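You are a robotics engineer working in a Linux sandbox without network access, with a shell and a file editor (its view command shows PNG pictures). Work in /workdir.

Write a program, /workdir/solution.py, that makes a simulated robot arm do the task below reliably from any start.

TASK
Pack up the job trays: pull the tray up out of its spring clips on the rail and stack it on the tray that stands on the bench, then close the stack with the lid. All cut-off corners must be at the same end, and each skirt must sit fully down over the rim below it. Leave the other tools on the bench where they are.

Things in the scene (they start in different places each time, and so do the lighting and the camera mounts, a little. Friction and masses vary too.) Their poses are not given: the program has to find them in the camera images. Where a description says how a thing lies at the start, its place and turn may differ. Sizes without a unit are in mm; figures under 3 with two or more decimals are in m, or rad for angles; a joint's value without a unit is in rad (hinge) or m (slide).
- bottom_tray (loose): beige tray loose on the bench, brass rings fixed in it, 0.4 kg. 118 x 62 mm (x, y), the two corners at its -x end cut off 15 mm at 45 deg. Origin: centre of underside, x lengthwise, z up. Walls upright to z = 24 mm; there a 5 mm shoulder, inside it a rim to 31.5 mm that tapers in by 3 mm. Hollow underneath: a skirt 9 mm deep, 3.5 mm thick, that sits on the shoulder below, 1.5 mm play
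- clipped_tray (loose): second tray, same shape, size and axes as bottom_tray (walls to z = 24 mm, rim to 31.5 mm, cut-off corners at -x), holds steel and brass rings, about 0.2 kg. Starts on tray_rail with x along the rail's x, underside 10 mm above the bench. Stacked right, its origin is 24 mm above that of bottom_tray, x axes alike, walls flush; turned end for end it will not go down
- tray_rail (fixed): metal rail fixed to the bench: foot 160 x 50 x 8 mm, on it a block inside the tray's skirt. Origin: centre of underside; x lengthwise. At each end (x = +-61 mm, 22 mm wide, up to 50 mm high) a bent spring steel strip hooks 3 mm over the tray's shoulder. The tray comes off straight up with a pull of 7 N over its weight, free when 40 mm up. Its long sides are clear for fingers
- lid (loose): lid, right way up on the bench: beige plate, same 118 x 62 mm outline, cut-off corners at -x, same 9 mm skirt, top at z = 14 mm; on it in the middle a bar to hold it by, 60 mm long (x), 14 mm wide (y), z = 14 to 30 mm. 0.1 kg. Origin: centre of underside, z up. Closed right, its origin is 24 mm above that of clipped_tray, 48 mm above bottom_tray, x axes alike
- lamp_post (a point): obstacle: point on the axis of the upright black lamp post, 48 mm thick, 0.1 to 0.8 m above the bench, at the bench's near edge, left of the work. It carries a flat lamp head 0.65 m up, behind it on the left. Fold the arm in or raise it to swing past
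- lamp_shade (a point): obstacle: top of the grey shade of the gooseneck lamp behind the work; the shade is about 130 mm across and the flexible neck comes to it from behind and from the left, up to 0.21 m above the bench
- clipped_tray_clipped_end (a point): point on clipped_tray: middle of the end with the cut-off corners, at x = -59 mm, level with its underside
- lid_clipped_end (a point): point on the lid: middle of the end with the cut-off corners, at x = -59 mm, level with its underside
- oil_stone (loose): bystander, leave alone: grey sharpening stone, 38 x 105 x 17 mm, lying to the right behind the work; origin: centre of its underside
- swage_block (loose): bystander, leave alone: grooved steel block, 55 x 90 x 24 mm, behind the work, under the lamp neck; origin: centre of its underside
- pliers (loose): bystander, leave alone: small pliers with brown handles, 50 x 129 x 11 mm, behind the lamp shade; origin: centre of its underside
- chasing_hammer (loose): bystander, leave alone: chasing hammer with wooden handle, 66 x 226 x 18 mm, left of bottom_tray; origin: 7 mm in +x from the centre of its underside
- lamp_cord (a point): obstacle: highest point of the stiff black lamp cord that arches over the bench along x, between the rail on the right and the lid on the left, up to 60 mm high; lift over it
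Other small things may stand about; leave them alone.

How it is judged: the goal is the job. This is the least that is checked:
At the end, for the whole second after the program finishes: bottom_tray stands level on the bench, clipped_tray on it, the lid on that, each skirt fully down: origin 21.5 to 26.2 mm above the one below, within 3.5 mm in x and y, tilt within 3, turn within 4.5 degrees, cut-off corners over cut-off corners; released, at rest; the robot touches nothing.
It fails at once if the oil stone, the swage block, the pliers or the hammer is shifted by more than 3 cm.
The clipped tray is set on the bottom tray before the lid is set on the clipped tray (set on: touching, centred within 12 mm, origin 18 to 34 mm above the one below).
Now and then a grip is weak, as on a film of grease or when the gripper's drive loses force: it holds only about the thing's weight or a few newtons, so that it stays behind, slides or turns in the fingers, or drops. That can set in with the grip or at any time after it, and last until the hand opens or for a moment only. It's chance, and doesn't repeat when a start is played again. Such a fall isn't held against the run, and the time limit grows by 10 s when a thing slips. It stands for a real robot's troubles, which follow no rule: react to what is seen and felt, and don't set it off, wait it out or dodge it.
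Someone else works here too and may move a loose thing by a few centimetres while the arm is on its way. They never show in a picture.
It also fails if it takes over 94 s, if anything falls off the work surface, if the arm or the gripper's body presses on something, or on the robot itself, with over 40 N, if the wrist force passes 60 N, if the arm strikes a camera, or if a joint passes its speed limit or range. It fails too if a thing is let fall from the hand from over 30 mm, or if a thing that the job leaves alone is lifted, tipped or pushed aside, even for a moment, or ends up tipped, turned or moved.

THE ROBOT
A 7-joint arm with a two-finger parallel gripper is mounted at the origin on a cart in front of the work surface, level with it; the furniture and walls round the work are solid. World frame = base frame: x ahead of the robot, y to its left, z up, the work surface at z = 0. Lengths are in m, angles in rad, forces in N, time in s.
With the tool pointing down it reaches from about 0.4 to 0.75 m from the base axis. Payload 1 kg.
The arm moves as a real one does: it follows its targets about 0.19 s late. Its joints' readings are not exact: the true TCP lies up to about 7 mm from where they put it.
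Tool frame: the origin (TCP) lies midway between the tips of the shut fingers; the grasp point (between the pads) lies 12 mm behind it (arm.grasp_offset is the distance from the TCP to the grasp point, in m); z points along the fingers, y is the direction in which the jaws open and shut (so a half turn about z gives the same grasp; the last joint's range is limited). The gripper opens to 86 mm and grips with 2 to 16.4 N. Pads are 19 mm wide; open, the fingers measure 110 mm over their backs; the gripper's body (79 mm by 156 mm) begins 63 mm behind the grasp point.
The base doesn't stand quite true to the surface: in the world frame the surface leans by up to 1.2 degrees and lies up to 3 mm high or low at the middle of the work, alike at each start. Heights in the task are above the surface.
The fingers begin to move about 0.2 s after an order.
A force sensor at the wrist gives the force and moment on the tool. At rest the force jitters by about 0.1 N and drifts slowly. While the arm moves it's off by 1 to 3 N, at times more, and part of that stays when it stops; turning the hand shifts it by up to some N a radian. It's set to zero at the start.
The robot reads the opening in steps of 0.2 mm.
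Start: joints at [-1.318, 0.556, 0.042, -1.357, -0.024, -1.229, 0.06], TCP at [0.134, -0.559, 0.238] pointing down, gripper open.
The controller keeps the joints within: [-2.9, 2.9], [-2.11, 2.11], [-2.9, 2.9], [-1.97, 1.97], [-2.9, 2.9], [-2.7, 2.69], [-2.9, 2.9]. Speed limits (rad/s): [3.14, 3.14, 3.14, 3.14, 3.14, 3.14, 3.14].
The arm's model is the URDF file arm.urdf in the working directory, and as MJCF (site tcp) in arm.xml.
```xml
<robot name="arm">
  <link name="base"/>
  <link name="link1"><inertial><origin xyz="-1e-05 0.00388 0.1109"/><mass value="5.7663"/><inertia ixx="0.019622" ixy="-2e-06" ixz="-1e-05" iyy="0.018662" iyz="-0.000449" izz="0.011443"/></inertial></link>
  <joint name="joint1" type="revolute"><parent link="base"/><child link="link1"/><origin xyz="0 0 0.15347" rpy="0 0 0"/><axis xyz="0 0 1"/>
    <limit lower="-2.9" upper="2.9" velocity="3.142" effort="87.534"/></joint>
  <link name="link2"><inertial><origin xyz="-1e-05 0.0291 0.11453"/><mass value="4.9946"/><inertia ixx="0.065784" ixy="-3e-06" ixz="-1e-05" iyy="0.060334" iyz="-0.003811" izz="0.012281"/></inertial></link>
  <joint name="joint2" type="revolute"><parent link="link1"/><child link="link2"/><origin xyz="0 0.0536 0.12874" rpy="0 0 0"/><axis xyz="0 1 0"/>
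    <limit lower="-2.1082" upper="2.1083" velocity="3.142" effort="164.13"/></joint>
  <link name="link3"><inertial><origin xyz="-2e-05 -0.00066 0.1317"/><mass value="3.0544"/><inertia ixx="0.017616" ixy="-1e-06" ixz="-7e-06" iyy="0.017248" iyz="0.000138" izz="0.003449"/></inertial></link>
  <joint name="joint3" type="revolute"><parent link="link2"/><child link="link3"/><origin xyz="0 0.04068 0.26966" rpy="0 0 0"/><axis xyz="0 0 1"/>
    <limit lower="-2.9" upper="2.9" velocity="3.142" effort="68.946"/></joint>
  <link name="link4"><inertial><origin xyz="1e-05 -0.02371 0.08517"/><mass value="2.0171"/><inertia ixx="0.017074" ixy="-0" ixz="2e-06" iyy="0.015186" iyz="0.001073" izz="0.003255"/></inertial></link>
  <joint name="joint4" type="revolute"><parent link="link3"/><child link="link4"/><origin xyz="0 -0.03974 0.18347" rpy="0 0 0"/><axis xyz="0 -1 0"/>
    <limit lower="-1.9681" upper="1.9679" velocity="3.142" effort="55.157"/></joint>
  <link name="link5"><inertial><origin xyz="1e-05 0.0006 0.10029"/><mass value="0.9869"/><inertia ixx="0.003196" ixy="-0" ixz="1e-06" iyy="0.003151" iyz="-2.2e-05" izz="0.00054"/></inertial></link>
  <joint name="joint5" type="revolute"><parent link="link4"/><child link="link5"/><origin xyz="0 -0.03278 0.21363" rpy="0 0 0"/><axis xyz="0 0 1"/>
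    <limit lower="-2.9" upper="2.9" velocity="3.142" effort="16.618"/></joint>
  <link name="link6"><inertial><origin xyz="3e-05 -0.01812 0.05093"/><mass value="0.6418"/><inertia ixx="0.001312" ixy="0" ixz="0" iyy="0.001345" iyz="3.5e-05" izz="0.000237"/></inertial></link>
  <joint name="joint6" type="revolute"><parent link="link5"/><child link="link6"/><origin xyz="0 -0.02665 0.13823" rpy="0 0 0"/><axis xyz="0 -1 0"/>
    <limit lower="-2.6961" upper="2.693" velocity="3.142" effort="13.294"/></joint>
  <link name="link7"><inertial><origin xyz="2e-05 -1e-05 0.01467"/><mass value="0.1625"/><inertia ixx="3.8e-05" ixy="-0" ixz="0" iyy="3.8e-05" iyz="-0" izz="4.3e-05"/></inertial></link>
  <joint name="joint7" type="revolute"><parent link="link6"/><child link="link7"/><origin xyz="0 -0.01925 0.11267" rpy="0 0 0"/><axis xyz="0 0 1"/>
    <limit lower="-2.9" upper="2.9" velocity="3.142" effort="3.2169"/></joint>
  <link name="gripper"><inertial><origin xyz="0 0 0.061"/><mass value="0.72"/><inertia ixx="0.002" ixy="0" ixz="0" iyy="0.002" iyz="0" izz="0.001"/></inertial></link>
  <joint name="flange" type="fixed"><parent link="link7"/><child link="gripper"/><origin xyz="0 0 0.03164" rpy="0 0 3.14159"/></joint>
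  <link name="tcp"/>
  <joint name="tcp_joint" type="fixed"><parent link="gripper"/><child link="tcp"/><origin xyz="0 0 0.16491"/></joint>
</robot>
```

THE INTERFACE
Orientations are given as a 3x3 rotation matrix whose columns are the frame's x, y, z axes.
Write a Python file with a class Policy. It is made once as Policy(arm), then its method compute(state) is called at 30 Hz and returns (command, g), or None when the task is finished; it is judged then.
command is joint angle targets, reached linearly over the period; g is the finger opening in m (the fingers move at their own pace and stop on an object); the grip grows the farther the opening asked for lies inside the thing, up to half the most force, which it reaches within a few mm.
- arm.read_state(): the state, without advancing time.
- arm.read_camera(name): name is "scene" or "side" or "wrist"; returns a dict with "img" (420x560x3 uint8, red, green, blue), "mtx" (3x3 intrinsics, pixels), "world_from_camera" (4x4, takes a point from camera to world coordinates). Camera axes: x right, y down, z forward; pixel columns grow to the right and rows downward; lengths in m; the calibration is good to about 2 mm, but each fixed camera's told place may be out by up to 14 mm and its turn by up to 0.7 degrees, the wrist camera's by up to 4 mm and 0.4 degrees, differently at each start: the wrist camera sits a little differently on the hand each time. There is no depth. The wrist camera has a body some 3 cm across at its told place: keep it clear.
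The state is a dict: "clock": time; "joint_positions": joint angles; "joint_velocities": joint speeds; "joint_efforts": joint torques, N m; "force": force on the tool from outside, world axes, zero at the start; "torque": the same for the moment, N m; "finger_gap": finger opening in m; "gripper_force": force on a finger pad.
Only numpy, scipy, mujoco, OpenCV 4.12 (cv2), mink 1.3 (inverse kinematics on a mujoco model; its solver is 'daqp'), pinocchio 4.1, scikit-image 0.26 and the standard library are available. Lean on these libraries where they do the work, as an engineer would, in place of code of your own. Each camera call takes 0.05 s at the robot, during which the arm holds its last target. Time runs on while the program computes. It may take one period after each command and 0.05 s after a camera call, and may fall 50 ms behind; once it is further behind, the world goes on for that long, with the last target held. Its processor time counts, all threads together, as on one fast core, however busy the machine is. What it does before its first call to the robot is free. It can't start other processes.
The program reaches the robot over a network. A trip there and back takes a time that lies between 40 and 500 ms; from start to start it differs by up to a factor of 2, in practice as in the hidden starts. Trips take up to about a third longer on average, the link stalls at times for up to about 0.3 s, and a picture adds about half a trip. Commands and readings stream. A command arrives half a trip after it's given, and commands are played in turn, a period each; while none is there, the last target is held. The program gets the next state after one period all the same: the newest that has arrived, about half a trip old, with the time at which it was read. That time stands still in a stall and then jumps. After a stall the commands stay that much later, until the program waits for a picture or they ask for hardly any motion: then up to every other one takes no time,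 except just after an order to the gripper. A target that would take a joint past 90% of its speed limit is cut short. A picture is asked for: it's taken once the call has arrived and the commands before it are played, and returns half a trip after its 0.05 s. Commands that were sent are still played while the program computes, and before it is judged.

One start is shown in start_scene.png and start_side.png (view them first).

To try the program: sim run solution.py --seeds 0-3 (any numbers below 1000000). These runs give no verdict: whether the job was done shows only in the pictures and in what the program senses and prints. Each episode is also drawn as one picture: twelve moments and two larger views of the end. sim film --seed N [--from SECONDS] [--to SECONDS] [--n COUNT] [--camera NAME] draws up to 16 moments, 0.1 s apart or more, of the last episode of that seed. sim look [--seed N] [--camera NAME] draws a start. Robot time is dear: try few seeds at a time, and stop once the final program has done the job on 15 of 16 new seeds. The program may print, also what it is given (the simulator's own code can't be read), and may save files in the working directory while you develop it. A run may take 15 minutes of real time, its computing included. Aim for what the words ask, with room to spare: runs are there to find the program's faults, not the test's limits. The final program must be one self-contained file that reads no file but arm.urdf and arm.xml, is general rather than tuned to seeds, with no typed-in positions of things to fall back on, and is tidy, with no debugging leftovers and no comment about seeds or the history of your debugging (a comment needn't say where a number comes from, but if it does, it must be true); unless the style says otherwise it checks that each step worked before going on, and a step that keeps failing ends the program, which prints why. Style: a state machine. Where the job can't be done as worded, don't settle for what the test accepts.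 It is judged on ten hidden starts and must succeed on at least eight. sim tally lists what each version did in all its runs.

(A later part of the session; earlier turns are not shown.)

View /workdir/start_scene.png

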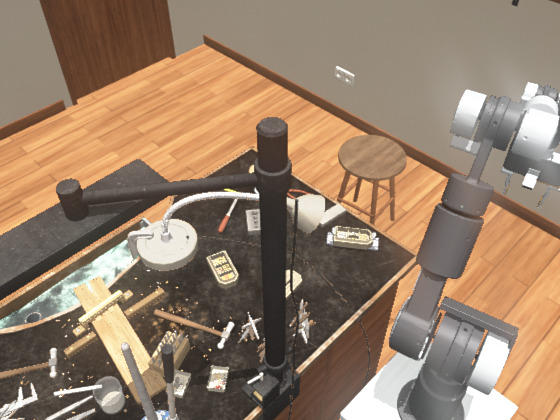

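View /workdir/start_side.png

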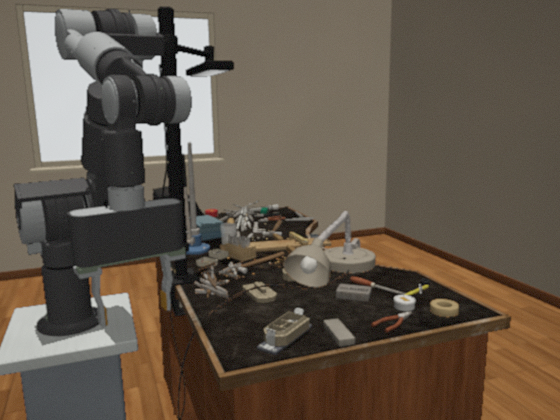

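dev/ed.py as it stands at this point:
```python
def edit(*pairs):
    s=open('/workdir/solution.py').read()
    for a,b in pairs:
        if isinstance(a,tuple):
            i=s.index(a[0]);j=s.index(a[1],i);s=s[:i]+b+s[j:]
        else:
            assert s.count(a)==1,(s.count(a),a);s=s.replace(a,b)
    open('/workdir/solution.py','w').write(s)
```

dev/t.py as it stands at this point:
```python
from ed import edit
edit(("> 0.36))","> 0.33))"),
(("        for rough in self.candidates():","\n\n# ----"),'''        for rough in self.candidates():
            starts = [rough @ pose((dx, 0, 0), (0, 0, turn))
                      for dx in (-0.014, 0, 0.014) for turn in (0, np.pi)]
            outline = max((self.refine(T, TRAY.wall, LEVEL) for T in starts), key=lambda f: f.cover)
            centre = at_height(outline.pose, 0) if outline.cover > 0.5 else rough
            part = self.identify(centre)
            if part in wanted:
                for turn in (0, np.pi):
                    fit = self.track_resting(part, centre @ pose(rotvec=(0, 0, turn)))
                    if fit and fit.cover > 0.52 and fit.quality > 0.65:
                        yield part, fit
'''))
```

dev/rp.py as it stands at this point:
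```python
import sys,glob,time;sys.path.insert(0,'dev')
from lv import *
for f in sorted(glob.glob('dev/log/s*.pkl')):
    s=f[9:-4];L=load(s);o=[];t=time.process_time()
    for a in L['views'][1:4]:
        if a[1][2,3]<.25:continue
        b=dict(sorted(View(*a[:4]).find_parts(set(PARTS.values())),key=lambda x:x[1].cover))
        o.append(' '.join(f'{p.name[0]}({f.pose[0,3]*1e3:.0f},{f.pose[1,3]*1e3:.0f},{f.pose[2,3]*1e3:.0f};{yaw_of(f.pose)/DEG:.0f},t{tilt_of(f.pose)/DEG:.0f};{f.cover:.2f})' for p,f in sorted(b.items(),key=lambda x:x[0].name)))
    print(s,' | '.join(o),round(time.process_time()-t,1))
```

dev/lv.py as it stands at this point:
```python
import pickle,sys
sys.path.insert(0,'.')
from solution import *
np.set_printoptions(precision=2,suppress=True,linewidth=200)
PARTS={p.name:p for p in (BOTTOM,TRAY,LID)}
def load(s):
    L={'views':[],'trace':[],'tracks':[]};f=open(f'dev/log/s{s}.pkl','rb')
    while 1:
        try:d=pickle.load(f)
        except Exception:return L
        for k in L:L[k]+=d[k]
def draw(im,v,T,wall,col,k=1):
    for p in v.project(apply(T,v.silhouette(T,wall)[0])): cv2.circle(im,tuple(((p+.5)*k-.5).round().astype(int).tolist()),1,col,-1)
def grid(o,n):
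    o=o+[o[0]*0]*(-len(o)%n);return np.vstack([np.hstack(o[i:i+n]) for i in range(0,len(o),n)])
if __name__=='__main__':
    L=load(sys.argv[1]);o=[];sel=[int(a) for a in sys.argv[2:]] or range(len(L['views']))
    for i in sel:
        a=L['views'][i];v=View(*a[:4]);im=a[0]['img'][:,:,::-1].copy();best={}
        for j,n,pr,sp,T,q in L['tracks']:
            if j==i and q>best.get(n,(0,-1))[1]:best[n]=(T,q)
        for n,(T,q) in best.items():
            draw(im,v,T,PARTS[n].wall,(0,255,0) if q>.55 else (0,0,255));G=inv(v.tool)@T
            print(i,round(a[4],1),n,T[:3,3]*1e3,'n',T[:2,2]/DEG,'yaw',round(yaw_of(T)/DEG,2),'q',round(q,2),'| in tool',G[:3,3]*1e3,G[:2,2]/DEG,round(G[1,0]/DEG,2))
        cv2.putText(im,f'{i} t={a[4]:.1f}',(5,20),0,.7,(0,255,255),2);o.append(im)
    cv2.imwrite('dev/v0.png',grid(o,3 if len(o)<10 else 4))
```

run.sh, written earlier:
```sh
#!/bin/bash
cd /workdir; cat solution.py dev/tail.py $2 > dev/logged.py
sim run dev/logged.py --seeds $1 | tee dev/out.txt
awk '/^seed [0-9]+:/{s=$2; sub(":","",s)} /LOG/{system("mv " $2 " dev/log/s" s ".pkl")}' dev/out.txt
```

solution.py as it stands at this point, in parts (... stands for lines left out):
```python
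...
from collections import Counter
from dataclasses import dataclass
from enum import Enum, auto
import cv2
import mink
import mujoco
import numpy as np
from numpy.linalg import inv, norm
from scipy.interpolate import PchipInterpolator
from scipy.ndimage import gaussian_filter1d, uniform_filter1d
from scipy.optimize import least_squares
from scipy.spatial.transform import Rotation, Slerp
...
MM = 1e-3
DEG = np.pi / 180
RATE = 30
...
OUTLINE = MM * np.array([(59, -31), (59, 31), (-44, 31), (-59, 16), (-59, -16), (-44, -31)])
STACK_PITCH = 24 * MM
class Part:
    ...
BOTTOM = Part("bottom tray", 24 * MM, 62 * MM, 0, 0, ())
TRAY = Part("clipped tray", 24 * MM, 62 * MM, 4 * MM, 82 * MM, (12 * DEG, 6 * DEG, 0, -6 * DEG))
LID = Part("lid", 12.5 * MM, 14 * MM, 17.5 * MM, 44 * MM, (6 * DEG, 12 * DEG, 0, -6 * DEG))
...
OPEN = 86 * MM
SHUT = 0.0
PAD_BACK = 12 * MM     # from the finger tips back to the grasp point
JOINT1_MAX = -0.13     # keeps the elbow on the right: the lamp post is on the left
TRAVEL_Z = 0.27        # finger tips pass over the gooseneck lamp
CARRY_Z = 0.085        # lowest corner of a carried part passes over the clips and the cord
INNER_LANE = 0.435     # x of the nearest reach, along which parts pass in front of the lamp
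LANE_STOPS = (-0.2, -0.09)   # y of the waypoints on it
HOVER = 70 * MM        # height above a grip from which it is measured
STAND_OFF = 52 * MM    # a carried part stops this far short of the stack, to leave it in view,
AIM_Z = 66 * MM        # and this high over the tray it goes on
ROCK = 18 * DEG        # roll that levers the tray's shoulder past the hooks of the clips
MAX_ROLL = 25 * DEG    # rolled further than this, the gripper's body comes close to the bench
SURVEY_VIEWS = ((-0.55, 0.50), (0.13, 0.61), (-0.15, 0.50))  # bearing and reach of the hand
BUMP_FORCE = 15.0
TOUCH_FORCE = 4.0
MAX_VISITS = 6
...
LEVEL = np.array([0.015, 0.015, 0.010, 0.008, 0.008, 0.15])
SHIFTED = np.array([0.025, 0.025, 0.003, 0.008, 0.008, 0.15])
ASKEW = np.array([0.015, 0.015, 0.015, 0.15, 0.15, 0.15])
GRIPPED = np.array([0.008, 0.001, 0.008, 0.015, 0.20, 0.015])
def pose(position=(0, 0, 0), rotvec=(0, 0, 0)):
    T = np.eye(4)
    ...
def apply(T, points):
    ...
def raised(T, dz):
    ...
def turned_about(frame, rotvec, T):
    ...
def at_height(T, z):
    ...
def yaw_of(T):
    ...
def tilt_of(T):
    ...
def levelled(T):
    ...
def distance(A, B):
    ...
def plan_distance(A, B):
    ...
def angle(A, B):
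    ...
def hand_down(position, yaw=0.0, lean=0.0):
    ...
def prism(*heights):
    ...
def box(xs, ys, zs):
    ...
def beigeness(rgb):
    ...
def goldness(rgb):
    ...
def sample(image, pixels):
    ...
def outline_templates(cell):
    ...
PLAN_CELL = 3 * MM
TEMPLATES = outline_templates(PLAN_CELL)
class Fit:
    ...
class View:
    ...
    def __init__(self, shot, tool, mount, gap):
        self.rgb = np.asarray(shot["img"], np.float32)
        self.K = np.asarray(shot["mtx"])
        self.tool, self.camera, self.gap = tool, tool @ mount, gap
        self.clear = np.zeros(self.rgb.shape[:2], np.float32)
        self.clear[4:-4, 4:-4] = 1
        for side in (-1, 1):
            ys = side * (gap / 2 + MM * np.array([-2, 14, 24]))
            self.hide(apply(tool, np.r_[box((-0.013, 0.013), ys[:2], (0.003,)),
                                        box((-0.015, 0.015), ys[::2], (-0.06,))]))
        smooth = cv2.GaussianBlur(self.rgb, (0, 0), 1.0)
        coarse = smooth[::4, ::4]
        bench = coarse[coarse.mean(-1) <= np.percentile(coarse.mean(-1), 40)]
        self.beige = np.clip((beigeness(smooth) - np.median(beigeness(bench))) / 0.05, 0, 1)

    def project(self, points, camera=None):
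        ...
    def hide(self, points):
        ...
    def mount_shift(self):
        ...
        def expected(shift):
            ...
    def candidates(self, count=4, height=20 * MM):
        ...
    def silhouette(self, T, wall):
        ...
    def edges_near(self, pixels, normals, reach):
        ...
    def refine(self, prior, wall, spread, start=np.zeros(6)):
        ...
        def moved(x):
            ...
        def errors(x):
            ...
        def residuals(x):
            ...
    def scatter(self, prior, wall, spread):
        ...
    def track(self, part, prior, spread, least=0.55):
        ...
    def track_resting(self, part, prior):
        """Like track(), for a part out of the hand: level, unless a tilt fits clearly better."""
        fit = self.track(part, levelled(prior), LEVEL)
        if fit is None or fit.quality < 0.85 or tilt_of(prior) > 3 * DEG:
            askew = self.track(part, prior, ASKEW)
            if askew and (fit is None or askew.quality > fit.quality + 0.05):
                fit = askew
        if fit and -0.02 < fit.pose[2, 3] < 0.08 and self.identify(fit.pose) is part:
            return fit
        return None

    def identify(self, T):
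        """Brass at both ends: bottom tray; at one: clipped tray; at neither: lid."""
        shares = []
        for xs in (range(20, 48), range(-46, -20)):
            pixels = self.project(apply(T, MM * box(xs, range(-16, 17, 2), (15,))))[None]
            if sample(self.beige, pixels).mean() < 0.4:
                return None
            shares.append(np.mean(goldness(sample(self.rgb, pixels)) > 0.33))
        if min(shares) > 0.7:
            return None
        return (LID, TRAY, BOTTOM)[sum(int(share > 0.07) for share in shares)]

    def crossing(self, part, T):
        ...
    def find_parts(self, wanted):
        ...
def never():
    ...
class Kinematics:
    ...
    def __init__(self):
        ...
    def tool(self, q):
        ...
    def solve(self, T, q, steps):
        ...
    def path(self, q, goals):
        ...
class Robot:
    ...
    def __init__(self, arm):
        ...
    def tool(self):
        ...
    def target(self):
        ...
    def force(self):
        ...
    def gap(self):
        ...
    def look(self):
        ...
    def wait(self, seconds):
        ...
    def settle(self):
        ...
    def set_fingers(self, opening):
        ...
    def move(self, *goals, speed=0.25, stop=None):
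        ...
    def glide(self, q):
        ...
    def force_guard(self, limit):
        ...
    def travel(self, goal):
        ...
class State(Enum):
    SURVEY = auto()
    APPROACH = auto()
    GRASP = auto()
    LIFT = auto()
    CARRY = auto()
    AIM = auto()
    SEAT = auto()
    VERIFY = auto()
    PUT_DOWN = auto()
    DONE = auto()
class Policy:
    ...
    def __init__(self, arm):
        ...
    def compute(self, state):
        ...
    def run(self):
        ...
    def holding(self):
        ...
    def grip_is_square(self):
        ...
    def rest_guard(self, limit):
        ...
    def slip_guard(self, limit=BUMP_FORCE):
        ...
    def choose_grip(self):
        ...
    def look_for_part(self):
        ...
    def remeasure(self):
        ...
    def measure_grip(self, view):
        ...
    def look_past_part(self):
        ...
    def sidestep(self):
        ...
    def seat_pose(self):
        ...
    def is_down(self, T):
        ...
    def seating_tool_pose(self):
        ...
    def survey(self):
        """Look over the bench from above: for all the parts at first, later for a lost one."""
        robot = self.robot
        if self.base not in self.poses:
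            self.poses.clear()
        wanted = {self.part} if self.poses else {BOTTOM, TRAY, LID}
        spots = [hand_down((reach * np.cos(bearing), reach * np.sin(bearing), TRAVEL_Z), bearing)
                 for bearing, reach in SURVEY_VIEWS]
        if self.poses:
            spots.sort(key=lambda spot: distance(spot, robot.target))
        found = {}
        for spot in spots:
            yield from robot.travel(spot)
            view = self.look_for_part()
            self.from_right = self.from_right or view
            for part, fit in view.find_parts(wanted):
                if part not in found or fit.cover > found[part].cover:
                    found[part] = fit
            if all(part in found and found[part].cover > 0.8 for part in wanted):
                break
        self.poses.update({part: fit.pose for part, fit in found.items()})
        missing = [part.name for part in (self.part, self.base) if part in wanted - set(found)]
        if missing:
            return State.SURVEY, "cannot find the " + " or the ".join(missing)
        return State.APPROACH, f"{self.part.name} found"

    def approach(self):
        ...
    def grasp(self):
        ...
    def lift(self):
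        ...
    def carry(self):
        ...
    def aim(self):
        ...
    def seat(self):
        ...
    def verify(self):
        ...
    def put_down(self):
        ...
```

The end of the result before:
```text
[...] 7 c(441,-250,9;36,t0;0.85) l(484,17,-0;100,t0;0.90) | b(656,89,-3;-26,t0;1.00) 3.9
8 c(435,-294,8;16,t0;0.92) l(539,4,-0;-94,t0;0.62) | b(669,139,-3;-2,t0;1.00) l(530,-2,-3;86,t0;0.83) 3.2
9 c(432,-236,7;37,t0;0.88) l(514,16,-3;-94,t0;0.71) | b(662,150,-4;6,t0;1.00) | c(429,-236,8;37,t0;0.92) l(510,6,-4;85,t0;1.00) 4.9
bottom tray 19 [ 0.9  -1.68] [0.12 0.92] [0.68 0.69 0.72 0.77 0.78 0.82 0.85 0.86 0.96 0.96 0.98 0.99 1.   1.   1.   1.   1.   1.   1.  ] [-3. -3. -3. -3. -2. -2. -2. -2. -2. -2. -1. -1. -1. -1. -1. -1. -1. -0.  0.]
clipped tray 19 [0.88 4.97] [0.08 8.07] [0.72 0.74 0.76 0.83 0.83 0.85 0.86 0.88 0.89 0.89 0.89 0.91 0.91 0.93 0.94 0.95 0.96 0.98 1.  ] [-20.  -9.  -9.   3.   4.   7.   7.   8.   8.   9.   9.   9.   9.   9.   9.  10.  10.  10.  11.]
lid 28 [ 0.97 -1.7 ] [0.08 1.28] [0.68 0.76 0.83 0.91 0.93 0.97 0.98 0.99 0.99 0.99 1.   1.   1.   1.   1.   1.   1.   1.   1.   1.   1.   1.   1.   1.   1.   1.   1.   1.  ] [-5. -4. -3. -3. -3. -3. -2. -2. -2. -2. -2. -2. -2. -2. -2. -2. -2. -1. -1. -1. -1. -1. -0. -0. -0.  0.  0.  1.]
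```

```bash
cd /workdir; cat > dev/t.py <<'E'
from ed import edit
edit(
("""            shares.append(np.mean(goldness(sample(self.rgb, pixels)) > 0.33))
""","""            brass = goldness(sample(self.rgb, pixels)) > 0.33
            shares.append(np.mean(brass & (sample(self.past_fingers, pixels) > 0.5)))
"""),
("        smooth = cv2.Gauss","        self.past_fingers = self.clear.copy()\n        smooth = cv2.Gauss"),
("-0.02 < fit.pose[2, 3] < 0.08","-0.014 < fit.pose[2, 3] < 0.08"),
("""                if part not in found or fit.cover > found[part].cover:
                    found[part] = fit
            if all(part in found and found[part].cover > 0.8 for part in wanted):
                break
""","""                may_be_tilted = self.visits[part, State.GRASP] > 0
                better = part not in found or fit.cover > found[part].cover + 0.05
                if better and (may_be_tilted or tilt_of(fit.pose) < 4 * DEG):
                    found[part] = fit
            if all(part in found and found[part].cover > 0.84 for part in wanted):
                break
"""))
E
python3 dev/t.py; python3 dev/rp.py | grep -E "^(5a|13|1006|35) "; sim run solution.py --seeds 2000-2015 > dev/f2.txt; grep -vE "measured|gripped|lifted|at the stack|released" dev/f2.txt
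```

```text
1006 c(401,-330,7;8,t0;0.95) l(535,-16,-0;70,t0;0.75) | b(629,122,-4;-16,t0;1.00) l(526,-14,-3;71,t0;0.76) | b(633,121,-2;-16,t0;0.89) l(531,-15,-1;71,t0;1.00) 7.1
13 c(422,-302,10;6,t0;0.92) l(500,14,-2;89,t1;0.81) | b(662,167,-3;-6,t0;0.98) l(726,-116,-14;-47,t17;0.70) 4.7
35 c(472,-257,7;43,t0;0.86) | b(612,133,-3;17,t0;1.00) l(526,-0,-3;60,t0;0.79) | b(615,132,-1;17,t0;0.90) c(470,-257,9;42,t0;0.73) l(529,-0,-1;60,t0;1.00) 7.3
5a c(462,-243,10;11,t0;0.89) l(514,-11,-0;95,t0;0.91) | b(674,181,-3;-12,t0;0.99) l(506,-9,-3;95,t0;0.74) | c(458,-241,10;11,t0;0.76) l(510,-10,-2;95,t0;1.00) 6.3
seed 2000: ran (44.46 s, 3.13 s of it while the program computed)
  peaks (forces smoothed over 0.04 s; joint_speed as a share of its limit): {'wrist_N': 6.7, 'joint_speed': 0.69}; upsets: ['bottom_tray was moved 18 mm at 4.0 s']
  printed:
      7.5 s  clipped tray found -> APPROACH
     26.6 s  clipped tray is down (-0.1 mm, 1.4 mm aside, tilt 0.4 deg) -> APPROACH
     43.0 s  lid is down (-0.2 mm, 1.2 mm aside, tilt 0.8 deg) -> DONE
seed 2001: ran (85.17 s, 2.68 s of it while the program computed)
  peaks (forces smoothed over 0.04 s; joint_speed as a share of its limit): {'wrist_N': 9.48, 'joint_speed': 0.65}
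  printed:
      5.0 s  clipped tray found -> APPROACH
     24.6 s  clipped tray is not fully down (+3.7 mm, 7.3 mm aside, tilt 4.1 deg) -> APPROACH
     37.2 s  clipped tray is not fully down (+3.6 mm, 7.5 mm aside, tilt 4.2 deg) -> APPROACH
     48.7 s  clipped tray stopped 3.5 mm high -> CARRY
     54.8 s  clipped tray is not fully down (+3.4 mm, 6.1 mm aside, tilt 3.9 deg) -> APPROACH
     68.3 s  clipped tray is down (+0.1 mm, 1.6 mm aside, tilt 0.3 deg) -> APPROACH
     83.7 s  lid is down (+0.4 mm, 0.9 mm aside, tilt 0.3 deg) -> DONE
seed 2002: ran (45.43 s, 3.38 s of it while the program computed)
  peaks (forces smoothed over 0.04 s; joint_speed as a share of its limit): {'wrist_N': 7.47, 'joint_speed': 0.68}
  printed:
      7.4 s  clipped tray found -> APPROACH
     26.9 s  clipped tray is down (-0.3 mm, 0.3 mm aside, tilt 0.6 deg) -> APPROACH
     44.0 s  lid is down (+0.1 mm, 0.8 mm aside, tilt 0.4 deg) -> DONE
seed 2003: ran (46.69 s, 3.98 s of it while the program computed)
  peaks (forces smoothed over 0.04 s; joint_speed as a share of its limit): {'wrist_N': 7.0, 'joint_speed': 0.68}
  printed:
      8.1 s  clipped tray found -> APPROACH
     28.7 s  clipped tray is down (+0.1 mm, 1.4 mm aside, tilt 0.2 deg) -> APPROACH
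     45.3 s  lid is down (+0.1 mm, 0.4 mm aside, tilt 0.5 deg) -> DONE
seed 2004: ran (45.07 s, 2.7 s of it while the program computed)
  peaks (forces smoothed over 0.04 s; joint_speed as a share of its limit): {'wrist_N': 8.84, 'joint_speed': 0.69}; upsets: ['bottom_tray was moved 35 mm at 3.9 s']
  printed:
      7.0 s  clipped tray found -> APPROACH
     26.4 s  clipped tray is down (+0.0 mm, 1.4 mm aside, tilt 0.2 deg) -> APPROACH
     43.6 s  lid is down (+0.2 mm, 0.9 mm aside, tilt 0.2 deg) -> DONE
seed 2005: ran (44.38 s, 5.22 s of it while the program computed)
  peaks (forces smoothed over 0.04 s; joint_speed as a share of its limit): {'wrist_N': 8.63, 'joint_speed': 0.61}; upsets: ['bottom_tray was moved 27 mm at 18.5 s']
  printed:
      4.7 s  clipped tray found -> APPROACH
     21.2 s  bottom tray is not where it was -> CARRY
     24.0 s  bottom tray is not where it was -> CARRY
     26.8 s  bottom tray is not where it was -> CARRY
     29.5 s  bottom tray is not where it was -> CARRY
     32.3 s  bottom tray is not where it was -> CARRY
     35.2 s  bottom tray is not where it was -> CARRY
    Giving up on the clipped tray at CARRY: bottom tray is not where it was
seed 2006: ran (78.1 s, 4.11 s of it while the program computed)
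  peaks (forces smoothed over 0.04 s; joint_speed as a share of its limit): {'wrist_N': 8.17, 'joint_speed': 0.52}; upsets: ['bottom_tray was moved 24 mm at 17.5 s']
  printed:
      4.8 s  clipped tray found -> APPROACH
     19.9 s  bottom tray is not where it was -> CARRY
     21.1 s  bottom tray is not where it was -> CARRY
     26.6 s  clipped tray is not fully down (+2.6 mm, 1.4 mm aside, tilt 4.9 deg) -> APPROACH
     39.1 s  clipped tray is not fully down (+2.5 mm, 0.9 mm aside, tilt 4.8 deg) -> APPROACH
     52.0 s  clipped tray is not fully down (+2.5 mm, 1.5 mm aside, tilt 4.8 deg) -> APPROACH
     64.6 s  clipped tray is not fully down (+2.6 mm, 1.5 mm aside, tilt 4.7 deg) -> APPROACH
seed 2007: ran (44.23 s, 3.41 s of it while the program computed)
  peaks (forces smoothed over 0.04 s; joint_speed as a share of its limit): {'wrist_N': 6.31, 'joint_speed': 0.66}; upsets: ['bottom_tray was moved 34 mm at 18.8 s']
  printed:
      5.7 s  clipped tray found -> APPROACH
     20.1 s  bottom tray is not where it was -> CARRY
     26.9 s  clipped tray is down (+0.1 mm, 1.6 mm aside, tilt 0.7 deg) -> APPROACH
     42.8 s  lid is down (+0.2 mm, 1.1 mm aside, tilt 0.4 deg) -> DONE
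seed 2008: ran (44.99 s, 1.95 s of it while the program computed)
  peaks (forces smoothed over 0.04 s; joint_speed as a share of its limit): {'wrist_N': 7.85, 'joint_speed': 0.68}
  printed:
      4.7 s  clipped tray found -> APPROACH
     26.3 s  clipped tray is down (+0.1 mm, 1.4 mm aside, tilt 1.2 deg) -> APPROACH
     43.5 s  lid is down (+0.5 mm, 1.3 mm aside, tilt 0.9 deg) -> DONE
seed 2009: ran (45.77 s, 2.87 s of it while the program computed)
  peaks (forces smoothed over 0.04 s; joint_speed as a share of its limit): {'wrist_N': 9.07, 'joint_speed': 0.69}; upsets: ['bottom_tray was moved 31 mm at 18.1 s']
  printed:
      4.8 s  clipped tray found -> APPROACH
     19.4 s  bottom tray is not where it was -> CARRY
     27.2 s  clipped tray is down (+0.5 mm, 0.5 mm aside, tilt 0.3 deg) -> APPROACH
     44.3 s  lid is down (+0.8 mm, 0.4 mm aside, tilt 0.6 deg) -> DONE
seed 2010: ran (47.65 s, 4.2 s of it while the program computed)
  peaks (forces smoothed over 0.04 s; joint_speed as a share of its limit): {'wrist_N': 9.15, 'joint_speed': 0.68}
  printed:
      7.4 s  clipped tray found -> APPROACH
     28.6 s  clipped tray is down (-0.3 mm, 1.7 mm aside, tilt 0.8 deg) -> APPROACH
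     46.2 s  lid is down (-0.0 mm, 1.2 mm aside, tilt 0.3 deg) -> DONE
seed 2011: ran (46.58 s, 2.15 s of it while the program computed)
  peaks (forces smoothed over 0.04 s; joint_speed as a share of its limit): {'wrist_N': 8.19, 'joint_speed': 0.69}; upsets: ['bottom_tray was moved 30 mm at 18.0 s']
  printed:
      4.7 s  clipped tray found -> APPROACH
     20.3 s  bottom tray is not where it was -> CARRY
     27.1 s  clipped tray is down (-0.0 mm, 1.4 mm aside, tilt 0.3 deg) -> APPROACH
     45.1 s  lid is down (+0.1 mm, 1.1 mm aside, tilt 0.3 deg) -> DONE
seed 2012: ran (43.78 s, 1.71 s of it while the program computed)
  peaks (forces smoothed over 0.04 s; joint_speed as a share of its limit): {'wrist_N': 8.05, 'joint_speed': 0.69}
  printed:
      4.5 s  clipped tray found -> APPROACH
     25.3 s  clipped tray is down (-0.3 mm, 1.8 mm aside, tilt 0.6 deg) -> APPROACH
     42.3 s  lid is down (+0.4 mm, 7.6 mm aside, tilt 0.5 deg) -> DONE
seed 2013: ran (43.3 s, 2.02 s of it while the program computed)
  peaks (forces smoothed over 0.04 s; joint_speed as a share of its limit): {'wrist_N': 8.35, 'joint_speed': 0.68}; upsets: ['bottom_tray was moved 24 mm at 17.4 s']
  printed:
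      4.7 s  clipped tray found -> APPROACH
     18.8 s  bottom tray is not where it was -> CARRY
     25.3 s  clipped tray is down (+0.1 mm, 1.4 mm aside, tilt 0.9 deg) -> APPROACH
     41.8 s  lid is down (+0.5 mm, 1.6 mm aside, tilt 0.4 deg) -> DONE
seed 2014: ran (44.38 s, 2.2 s of it while the program computed)
  peaks (forces smoothed over 0.04 s; joint_speed as a share of its limit): {'wrist_N': 8.51, 'joint_speed': 0.68}; upsets: ['bottom_tray was moved 28 mm at 17.0 s']
  printed:
      4.6 s  clipped tray found -> APPROACH
     18.1 s  bottom tray is not where it was -> CARRY
     26.3 s  clipped tray is down (+0.1 mm, 1.8 mm aside, tilt 0.8 deg) -> APPROACH
     43.0 s  lid is down (+0.2 mm, 1.5 mm aside, tilt 1.0 deg) -> DONE
seed 2015: ran (45.57 s, 2.19 s of it while the program computed)
  peaks (forces smoothed over 0.04 s; joint_speed as a share of its limit): {'wrist_N': 10.16, 'joint_speed': 0.68}; upsets: ['bottom_tray was moved 31 mm at 18.2 s']
  printed:
      5.0 s  clipped tray found -> APPROACH
     19.4 s  bottom tray is not where it was -> CARRY
     27.4 s  clipped tray is down (-0.1 mm, 2.3 mm aside, tilt 0.2 deg) -> APPROACH
     44.1 s  lid is down (-0.7 mm, 4.9 mm aside, tilt 0.3 deg) -> DONE
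seed 2000 drawn, picture: /workdir/pics/film_67_2000.png
seed 2001 drawn, picture: /workdir/pics/film_67_2001.png
seed 2002 drawn, picture: /workdir/pics/film_67_2002.png
seed 2003 drawn, picture: /workdir/pics/film_67_2003.png
seed 2004 drawn, picture: /workdir/pics/film_67_2004.png
seed 2005 drawn, picture: /workdir/pics/film_67_2005.png
seed 2006 drawn, picture: /workdir/pics/film_67_2006.png
seed 2007 drawn, picture: /workdir/pics/film_67_2007.png
seed 2008 drawn, picture: /workdir/pics/film_67_2008.png
seed 2009 drawn, picture: /workdir/pics/film_67_2009.png
seed 2010 drawn, picture: /workdir/pics/film_67_2010.png
seed 2011 drawn, picture: /workdir/pics/film_67_2011.png
seed 2012 drawn, picture: /workdir/pics/film_67_2012.png
seed 2013 drawn, picture: /workdir/pics/film_67_2013.png
seed 2014 drawn, picture: /workdir/pics/film_67_2014.png
seed 2015 drawn, picture: /workdir/pics/film_67_2015.png
16 run
```

```bash
cd /workdir; for s in 2001 2006 2012 2015; do awk -v s="seed $s:" 'index($0,"seed ")==1{p=index($0,s)==1}p' dev/f2.txt | grep -E "seed|released|stopped|Giving"; done; dev/run.sh 2001,2005,2006,2012 | grep -vE "measured|gripped|lifted|at the stack"; for s in 2001 2005 2006 2012; do echo == $s; python3 dev/lv.py $s | head -22 | tail -n +4; cp dev/v0.png dev/w$s.png; done
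```

```text
seed 2001: ran (85.17 s, 2.68 s of it while the program computed)
     23.5 s  clipped tray released +2.8 mm from its seat -> VERIFY
     36.1 s  clipped tray released +3.5 mm from its seat -> VERIFY
     48.7 s  clipped tray stopped 3.5 mm high -> CARRY
     53.7 s  clipped tray released +3.3 mm from its seat -> VERIFY
     67.2 s  clipped tray released -0.2 mm from its seat -> VERIFY
     82.8 s  lid released +0.6 mm from its seat -> VERIFY
seed 2006: ran (78.1 s, 4.11 s of it while the program computed)
     25.6 s  clipped tray released +3.0 mm from its seat -> VERIFY
     38.2 s  clipped tray released +4.4 mm from its seat -> VERIFY
     51.0 s  clipped tray released +2.9 mm from its seat -> VERIFY
     63.7 s  clipped tray released +3.9 mm from its seat -> VERIFY
    Giving up on the clipped tray at CARRY: clipped tray lifted
seed 2012: ran (43.78 s, 1.71 s of it while the program computed)
     24.2 s  clipped tray released -1.7 mm from its seat -> VERIFY
     41.4 s  lid released -5.4 mm from its seat -> VERIFY
seed 2015: ran (45.57 s, 2.19 s of it while the program computed)
     26.3 s  clipped tray released -1.2 mm from its seat -> VERIFY
     43.1 s  lid released -5.1 mm from its seat -> VERIFY
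seed 2001: ran (88.27 s, 2.8 s of it while the program computed)
  peaks (forces smoothed over 0.04 s; joint_speed as a share of its limit): {'wrist_N': 9.17, 'joint_speed': 0.6}
  printed:
    LOG dev/log/1799224716.641.pkl
      4.8 s  clipped tray found -> APPROACH
     23.8 s  clipped tray released +2.8 mm from its seat -> VERIFY
     24.9 s  clipped tray is not fully down (+3.7 mm, 7.2 mm aside, tilt 4.2 deg) -> APPROACH
     36.8 s  clipped tray released +3.1 mm from its seat -> VERIFY
     37.9 s  clipped tray is not fully down (+3.7 mm, 6.9 mm aside, tilt 4.1 deg) -> APPROACH
     49.3 s  clipped tray stopped 3.6 mm high -> CARRY
     54.4 s  clipped tray released +3.3 mm from its seat -> VERIFY
     55.5 s  clipped tray is not fully down (+3.5 mm, 6.4 mm aside, tilt 3.9 deg) -> APPROACH
     67.2 s  clipped tray stopped 3.7 mm high -> CARRY
     72.2 s  clipped tray released +3.5 mm from its seat -> VERIFY
     73.3 s  clipped tray is not fully down (+3.8 mm, 9.9 mm aside, tilt 4.2 deg) -> APPROACH
seed 2005: ran (43.33 s, 4.07 s of it while the program computed)
  peaks (forces smoothed over 0.04 s; joint_speed as a share of its limit): {'wrist_N': 8.62, 'joint_speed': 0.61}; upsets: ['bottom_tray was moved 27 mm at 17.8 s']
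  printed:
    LOG dev/log/1799224717.100.pkl
      4.5 s  clipped tray found -> APPROACH
     20.4 s  bottom tray is not where it was -> CARRY
     23.1 s  bottom tray is not where it was -> CARRY
     25.9 s  bottom tray is not where it was -> CARRY
     28.8 s  bottom tray is not where it was -> CARRY
     31.5 s  bottom tray is not where it was -> CARRY
     34.2 s  bottom tray is not where it was -> CARRY
    Giving up on the clipped tray at CARRY: bottom tray is not where it was
seed 2006: ran (80.42 s, 4.77 s of it while the program computed)
  peaks (forces smoothed over 0.04 s; joint_speed as a share of its limit): {'wrist_N': 8.47, 'joint_speed': 0.52}; upsets: ['bottom_tray was moved 24 mm at 17.8 s']
  printed:
    LOG dev/log/1799224716.659.pkl
      4.7 s  clipped tray found -> APPROACH
     19.1 s  bottom tray is not where it was -> CARRY
     23.9 s  clipped tray released +2.7 mm from its seat -> VERIFY
     24.9 s  clipped tray is not fully down (+3.0 mm, 1.9 mm aside, tilt 3.7 deg) -> APPROACH
     36.8 s  clipped tray released +4.4 mm from its seat -> VERIFY
     37.8 s  clipped tray is not fully down (+2.8 mm, 1.1 mm aside, tilt 4.4 deg) -> APPROACH
     49.5 s  clipped tray released +2.9 mm from its seat -> VERIFY
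     50.5 s  clipped tray is not fully down (+2.6 mm, 1.5 mm aside, tilt 4.7 deg) -> APPROACH
     62.4 s  clipped tray released +3.1 mm from its seat -> VERIFY
     63.4 s  clipped tray is not fully down (+2.6 mm, 1.5 mm aside, tilt 4.8 deg) -> APPROACH
     75.0 s  clipped tray stopped 4.2 mm high -> CARRY
    Giving up on the clipped tray at CARRY: clipped tray stopped 4.2 mm high
seed 2012: ran (43.88 s, 2.29 s of it while the program computed)
  peaks (forces smoothed over 0.04 s; joint_speed as a share of its limit): {'wrist_N': 8.0, 'joint_speed': 0.69}
  printed:
    LOG dev/log/1799224716.614.pkl
      4.9 s  clipped tray found -> APPROACH
     24.8 s  clipped tray released -1.7 mm from its seat -> VERIFY
     25.9 s  clipped tray is down (-0.4 mm, 1.9 mm aside, tilt 0.7 deg) -> APPROACH
     41.5 s  lid released +0.2 mm from its seat -> VERIFY
     42.4 s  lid is down (+0.0 mm, 1.3 mm aside, tilt 0.3 deg) -> DONE
seed 2001 drawn, picture: /workdir/pics/film_71_2001.png
seed 2005 drawn, picture: /workdir/pics/film_71_2005.png
seed 2006 drawn, picture: /workdir/pics/film_71_2006.png
seed 2012 drawn, picture: /workdir/pics/film_71_2012.png
4 run
== 2001
2 4.8 lid [530.54  64.03  -2.  ] n [-0.26  0.03] yaw 82.67 q 1.0 | in tool [-75.18   5.52 272.01] [-0.27 -0.01] -55.39
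3 9.1 clipped tray [ 469.12 -291.66   10.55] n [-0.15 -0.03] yaw 35.69 q 0.91 | in tool [-20.9    0.14  71.84] [11.87  0.2 ] 0.24
4 10.0 clipped tray [ 469.22 -291.89   10.43] n [-0.15  0.03] yaw 35.64 q 0.91 | in tool [-11.48   0.11  41.46] [11.95 -0.03] 0.05
5 16.5 clipped tray [ 467.17 -296.53   94.58] n [ 0.95 -0.62] yaw 34.81 q 1.0 | in tool [-3.26 -0.23  3.77] [12.31  0.13] 0.21
6 19.4 clipped tray [613.39  44.51  78.53] n [11.82  3.66] yaw 17.17 q 0.85 | in tool [-10.9   -0.2    2.17] [12.36  0.05] 0.19
6 19.4 bottom tray [674.94  60.9   -2.71] n [ 0.   -0.03] yaw 17.14 q 0.93 | in tool [52.75  2.52 83.41] [-0.02  0.04] 0.23
7 24.9 clipped tray [681.91  62.85  24.96] n [3.86 1.66] yaw 17.55 q 1.0 | in tool [59.3  18.15 89.9 ] [ 4.18 -0.45] -0.37
8 26.0 clipped tray [681.82  63.88  25.27] n [3.74 1.08] yaw 17.57 q 1.0 | in tool [-17.32  -0.77  72.26] [11.6   0.48] -0.03
9 27.0 clipped tray [682.35  63.32  26.08] n [2.23 1.14] yaw 17.54 q 0.96 | in tool [-12.75  -0.17  42.11] [13.14 -0.09] -0.12
10 31.3 clipped tray [683.26  64.15  90.98] n [1.15 0.41] yaw 17.52 q 0.92 | in tool [-3.92  0.01  4.67] [13.1   0.02] 0.09
11 32.5 clipped tray [614.78  41.16  78.43] n [11.87  3.86] yaw 16.72 q 0.89 | in tool [-11.23  -0.18   3.6 ] [12.56 -0.08] 0.34
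11 32.5 bottom tray [675.05  60.9   -2.65] n [0.02 0.06] yaw 17.22 q 0.93 | in tool [52.08 -1.5  84.75] [0.11 0.07] -0.13
12 37.9 clipped tray [681.74  62.69  25.04] n [3.66 1.85] yaw 17.38 q 1.0 | in tool [58.98 18.27 89.89] [ 4.05 -0.67] -0.12
13 39.0 clipped tray [681.59  63.64  25.17] n [3.95 1.75] yaw 17.42 q 1.0 | in tool [-17.71   0.05  72.56] [12.15  0.09] -0.02
14 39.9 clipped tray [682.2   63.39  26.07] n [2.68 1.19] yaw 17.34 q 1.0 | in tool [-11.39  -0.05  40.84] [10.63  0.16] 0.07
15 44.1 clipped tray [683.08  63.76  91.1 ] n [0.64 0.43] yaw 17.23 q 0.92 | in tool [-3.84  0.04  4.59] [12.61 -0.13] 0.17
16 45.3 clipped tray [614.11  41.07  78.3 ] n [12.03  4.02] yaw 17.12 q 0.86 | in tool [-11.46   0.07   2.91] [12.69 -0.18] 0.08
16 45.3 bottom tray [675.07  60.94  -2.66] n [0.03 0.  ] yaw 17.19 q 0.93 | in tool [52.63 -1.   83.89] [0.04 0.1 ] 0.03
17 50.3 clipped tray [614.4   42.31  76.51] n [14.65  4.76] yaw 16.84 q 0.91 | in tool [-11.76  -0.04   2.77] [15.46 -0.22] 0.34
== 2005
2 4.5 lid [500.09  32.86  -3.43] n [-0.36  0.1 ] yaw 92.76 q 1.0 | in tool [-109.47   32.44  273.48] [-0.36 -0.09] -57.1
3 8.6 clipped tray [ 445.97 -221.08    9.14] n [-0.27 -0.24] yaw 34.84 q 0.92 | in tool [-21.36  -0.73  72.23] [11.66  0.12] 0.36
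4 9.5 clipped tray [ 445.67 -221.54    9.23] n [-0.34 -0.19] yaw 34.8 q 0.93 | in tool [-11.78   0.04  41.09] [11.89 -0.06] 0.04
5 15.8 clipped tray [ 448.63 -221.28   95.23] n [-6.95 -5.29] yaw 34.69 q 1.0 | in tool [-1.09  0.02  3.55] [ 3.37 -0.09] 0.01
6 18.8 clipped tray [617.37 128.51  66.77] n [3.31 0.7 ] yaw 10.62 q 0.79 | in tool [-1.2  -0.04  3.82] [ 3.38 -0.05] 0.02
6 18.8 bottom tray [666.17 138.21  -5.57] n [0.05 0.01] yaw 15.19 q 0.35 | in tool [48.55 -0.59 76.15] [0.05 0.02] -4.55
7 20.3 clipped tray [588.45 124.18 136.06] n [3.23 0.58] yaw 10.66 q 0.96 | in tool [-1.1  -0.    3.71] [ 3.26 -0.04] 0.04
7 20.3 bottom tray [671.29 134.92  -2.88] n [0.02 0.01] yaw 20.81 q 0.0 | in tool [ 82.33   4.99 142.62] [ 0.01 -0.08] -10.06
8 21.5 clipped tray [617.64 127.04  67.66] n [3.21 0.62] yaw 10.46 q 0.77 | in tool [-1.14 -0.    3.67] [3.27 0.04] 0.06
8 21.5 bottom tray [666.47 138.53  -4.48] n [-0.02 -0.05] yaw 14.43 q 0.0 | in tool [48.97 -2.47 75.81] [-0.03  0.11] -3.91
9 23.1 clipped tray [588.69 123.37 136.1 ] n [3.23 0.62] yaw 10.58 q 0.96 | in tool [-1.11  0.02  3.68] [ 3.29 -0.1 ] 0.04
9 23.1 bottom tray [671.33 135.07  -1.91] n [-0.02 -0.01] yaw 21.21 q 0.0 | in tool [ 82.26   3.93 141.68] [-0.02 -0.07] -10.54
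10 24.4 clipped tray [617.68 128.47  67.38] n [3.44 0.8 ] yaw 10.69 q 0.78 | in tool [-1.32 -0.01  3.84] [ 3.56 -0.14] -0.08
10 24.4 bottom tray [666.11 138.82  -1.84] n [ 0.02 -0.03] yaw 14.19 q 0.0 | in tool [48.14 -1.28 73.09] [0.05 0.05] -3.58
11 25.9 clipped tray [588.62 124.21 135.99] n [3.22 0.61] yaw 10.65 q 0.96 | in tool [-1.11  0.02  3.69] [ 3.28 -0.09] 0.03
11 25.9 bottom tray [671.29 135.04  -2.07] n [-0.01 -0.01] yaw 20.98 q 0.0 | in tool [ 82.12   4.91 141.75] [-0.01 -0.08] -10.24
12 27.1 clipped tray [617.52 127.65  67.51] n [3.34 0.73] yaw 10.57 q 0.75 | in tool [-1.22 -0.02  3.74] [ 3.42 -0.03] 0.01
12 27.1 bottom tray [666.23 138.25  -5.81] n [ 0.01 -0.01] yaw 15.32 q 0.24 | in tool [48.61 -1.58 77.06] [0.01 0.09] -4.73
13 28.8 clipped tray [588.64 123.66 136.12] n [3.25 0.45] yaw 10.62 q 0.95 | in tool [-1.11 -0.02  3.71] [3.28 0.08] 0.01
== 2006
3 9.0 clipped tray [ 423.66 -230.4     9.12] n [-0.65 -0.7 ] yaw 20.28 q 0.85 | in tool [-22.3    1.78  71.44] [11.36  0.42] 0.42
4 10.0 clipped tray [ 423.49 -231.      9.01] n [-0.16 -0.26] yaw 20.37 q 0.89 | in tool [-11.82   0.31  41.18] [12.17  0.05] -0.05
5 16.2 clipped tray [ 424.42 -232.57   94.78] n [-1.23 -0.57] yaw 20.36 q 0.92 | in tool [-2.54  0.1   3.43] [10.62 -0.42] -0.14
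6 19.0 clipped tray [582.43 138.92  74.43] n [10.67  0.56] yaw -0.29 q 1.0 | in tool [-2.65  0.2   3.43] [10.66 -0.61] -0.15
6 19.0 bottom tray [639.38 153.71  -4.44] n [0.05 0.14] yaw -0.45 q 0.88 | in tool [ 54.19 -15.07  82.29] [ 0.04 -0.12] 0.01
7 19.8 clipped tray [584.56 153.82  72.73] n [10.59  0.67] yaw -0.28 q 0.92 | in tool [-2.67  0.24  3.47] [10.58 -0.74] -0.14
7 19.8 bottom tray [639.3  153.74  -4.69] n [0.02 0.02] yaw -0.46 q 0.88 | in tool [52.07 -0.09 80.88] [ 0.01 -0.02] 0.04
8 24.9 clipped tray [640.98 154.5   22.31] n [-3.7   0.17] yaw -1.0 q 0.83 | in tool [53.73 16.76 90.42] [-3.71 -0.13] 0.52
9 26.1 clipped tray [640.87 154.24  22.15] n [-4.76  0.37] yaw -0.96 q 0.83 | in tool [-18.66   1.45  72.82] [10.89 -0.27] -0.02
10 27.1 clipped tray [645.07 152.58  26.3 ] n [1.17 4.88] yaw -0.66 q 0.79 | in tool [-9.37  0.04 41.  ] [12.62 -4.37] 0.27
11 31.5 clipped tray [646.51 155.56  91.15] n [-3.63  0.66] yaw -0.24 q 0.73 | in tool [-1.31  0.95  4.87] [ 8.28 -0.36] -0.06
12 32.9 clipped tray [581.09 153.6   69.9 ] n [ 5.73 -0.23] yaw -1.31 q 0.96 | in tool [-7.45  0.1   6.06] [5.97 0.22] 0.8
12 32.9 bottom tray [639.   153.75  -4.65] n [0.   0.01] yaw -0.47 q 0.87 | in tool [50.14 -0.6  80.85] [0.24 0.03] -0.03
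13 37.7 clipped tray [639.87 154.45  22.19] n [-4.36  0.08] yaw 0.37 q 0.8 | in tool [51.99 17.06 90.85] [-4.3  -0.06] -0.86
14 38.9 clipped tray [639.9  154.03  22.12] n [-4.99  0.36] yaw 0.33 q 0.84 | in tool [-17.68   1.54  72.51] [11.25 -0.35] 0.09
15 39.9 clipped tray [639.93 153.76  21.87] n [-4.65 -0.28] yaw 0.46 q 0.85 | in tool [-12.44   0.7   42.4 ] [12.38  0.61] -0.11
16 44.2 clipped tray [643.94 153.77  92.08] n [-1.62 -0.49] yaw 1.8 q 0.72 | in tool [-0.91  0.47  3.21] [10.49  0.48] -0.78
17 45.6 clipped tray [583.61 154.6   72.15] n [ 7.41 -0.35] yaw -0.46 q 0.98 | in tool [-4.45 -0.04  4.78] [7.64 0.28] 0.03
17 45.6 bottom tray [639.13 153.77  -4.74] n [-0.01  0.03] yaw -0.52 q 0.88 | in tool [50.77  0.38 81.9 ] [ 0.22 -0.04] 0.09
== 2012
2 4.8 lid [511.49  16.61  -2.22] n [-0.24  0.03] yaw 94.52 q 1.0 | in tool [-100.24   50.02  272.28] [-0.25 -0.  ] -57.22
3 9.0 clipped tray [ 432.06 -312.1    10.25] n [-0.25 -0.05] yaw 12.23 q 0.85 | in tool [-21.33   1.63  71.77] [11.96  0.02] 0.22
4 9.9 clipped tray [ 431.89 -312.6    10.2 ] n [-0.27 -0.01] yaw 12.22 q 0.84 | in tool [-11.67   0.34  41.3 ] [11.91 -0.03] 0.01
5 16.2 clipped tray [ 432.42 -314.1    94.83] n [-0.15 -0.52] yaw 12.19 q 0.89 | in tool [-3.48 -0.18  3.56] [11.78 -0.06] -0.07
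6 19.1 clipped tray [572.24 102.57  76.67] n [11.67 -1.27] yaw -5.76 q 0.89 | in tool [-3.56 -0.12  3.38] [11.75  0.1 ] -0.07
6 19.1 bottom tray [627.37  92.86  -2.97] n [0.02 0.01] yaw -5.99 q 1.0 | in tool [52.25  3.91 83.04] [0.03 0.02] 0.16
7 25.8 clipped tray [628.99  93.76  20.64] n [-0.74  0.04] yaw -5.98 q 1.0 | in tool [53.72 16.49 93.75] [-0.76  0.07] -0.02
8 30.0 lid [512.18  12.    -1.99] n [0.01 0.23] yaw 94.3 q 1.0 | in tool [-13.82  -0.29  87.98] [6.11 0.39] 0.1
9 30.9 lid [512.39  12.    -1.74] n [-0.1   0.65] yaw 94.29 q 1.0 | in tool [-8.16 -0.08 55.26] [ 6.48 -0.05] 0.1
10 34.6 lid [512.76  12.28  77.91] n [-0.15  0.53] yaw 94.29 q 1.0 | in tool [-3.3   0.02 17.28] [ 6.52 -0.02] 0.05
11 37.0 lid [573.23  98.77  93.71] n [ 5.91 -0.52] yaw -6.07 q 0.93 | in tool [-4.04 -0.1  17.56] [ 5.97 -0.08] 0.03
11 37.0 clipped tray [629.07  93.76  21.14] n [-0.01 -0.05] yaw -5.97 q 1.0 | in tool [51.96 -1.02 90.18] [0.04 0.07] -0.06
12 42.4 lid [630.35  94.01  45.18] n [0.   0.28] yaw -6.04 q 1.0 | in tool [52.46 17.49 82.32] [ 0.04 -0.29] 0.08
```

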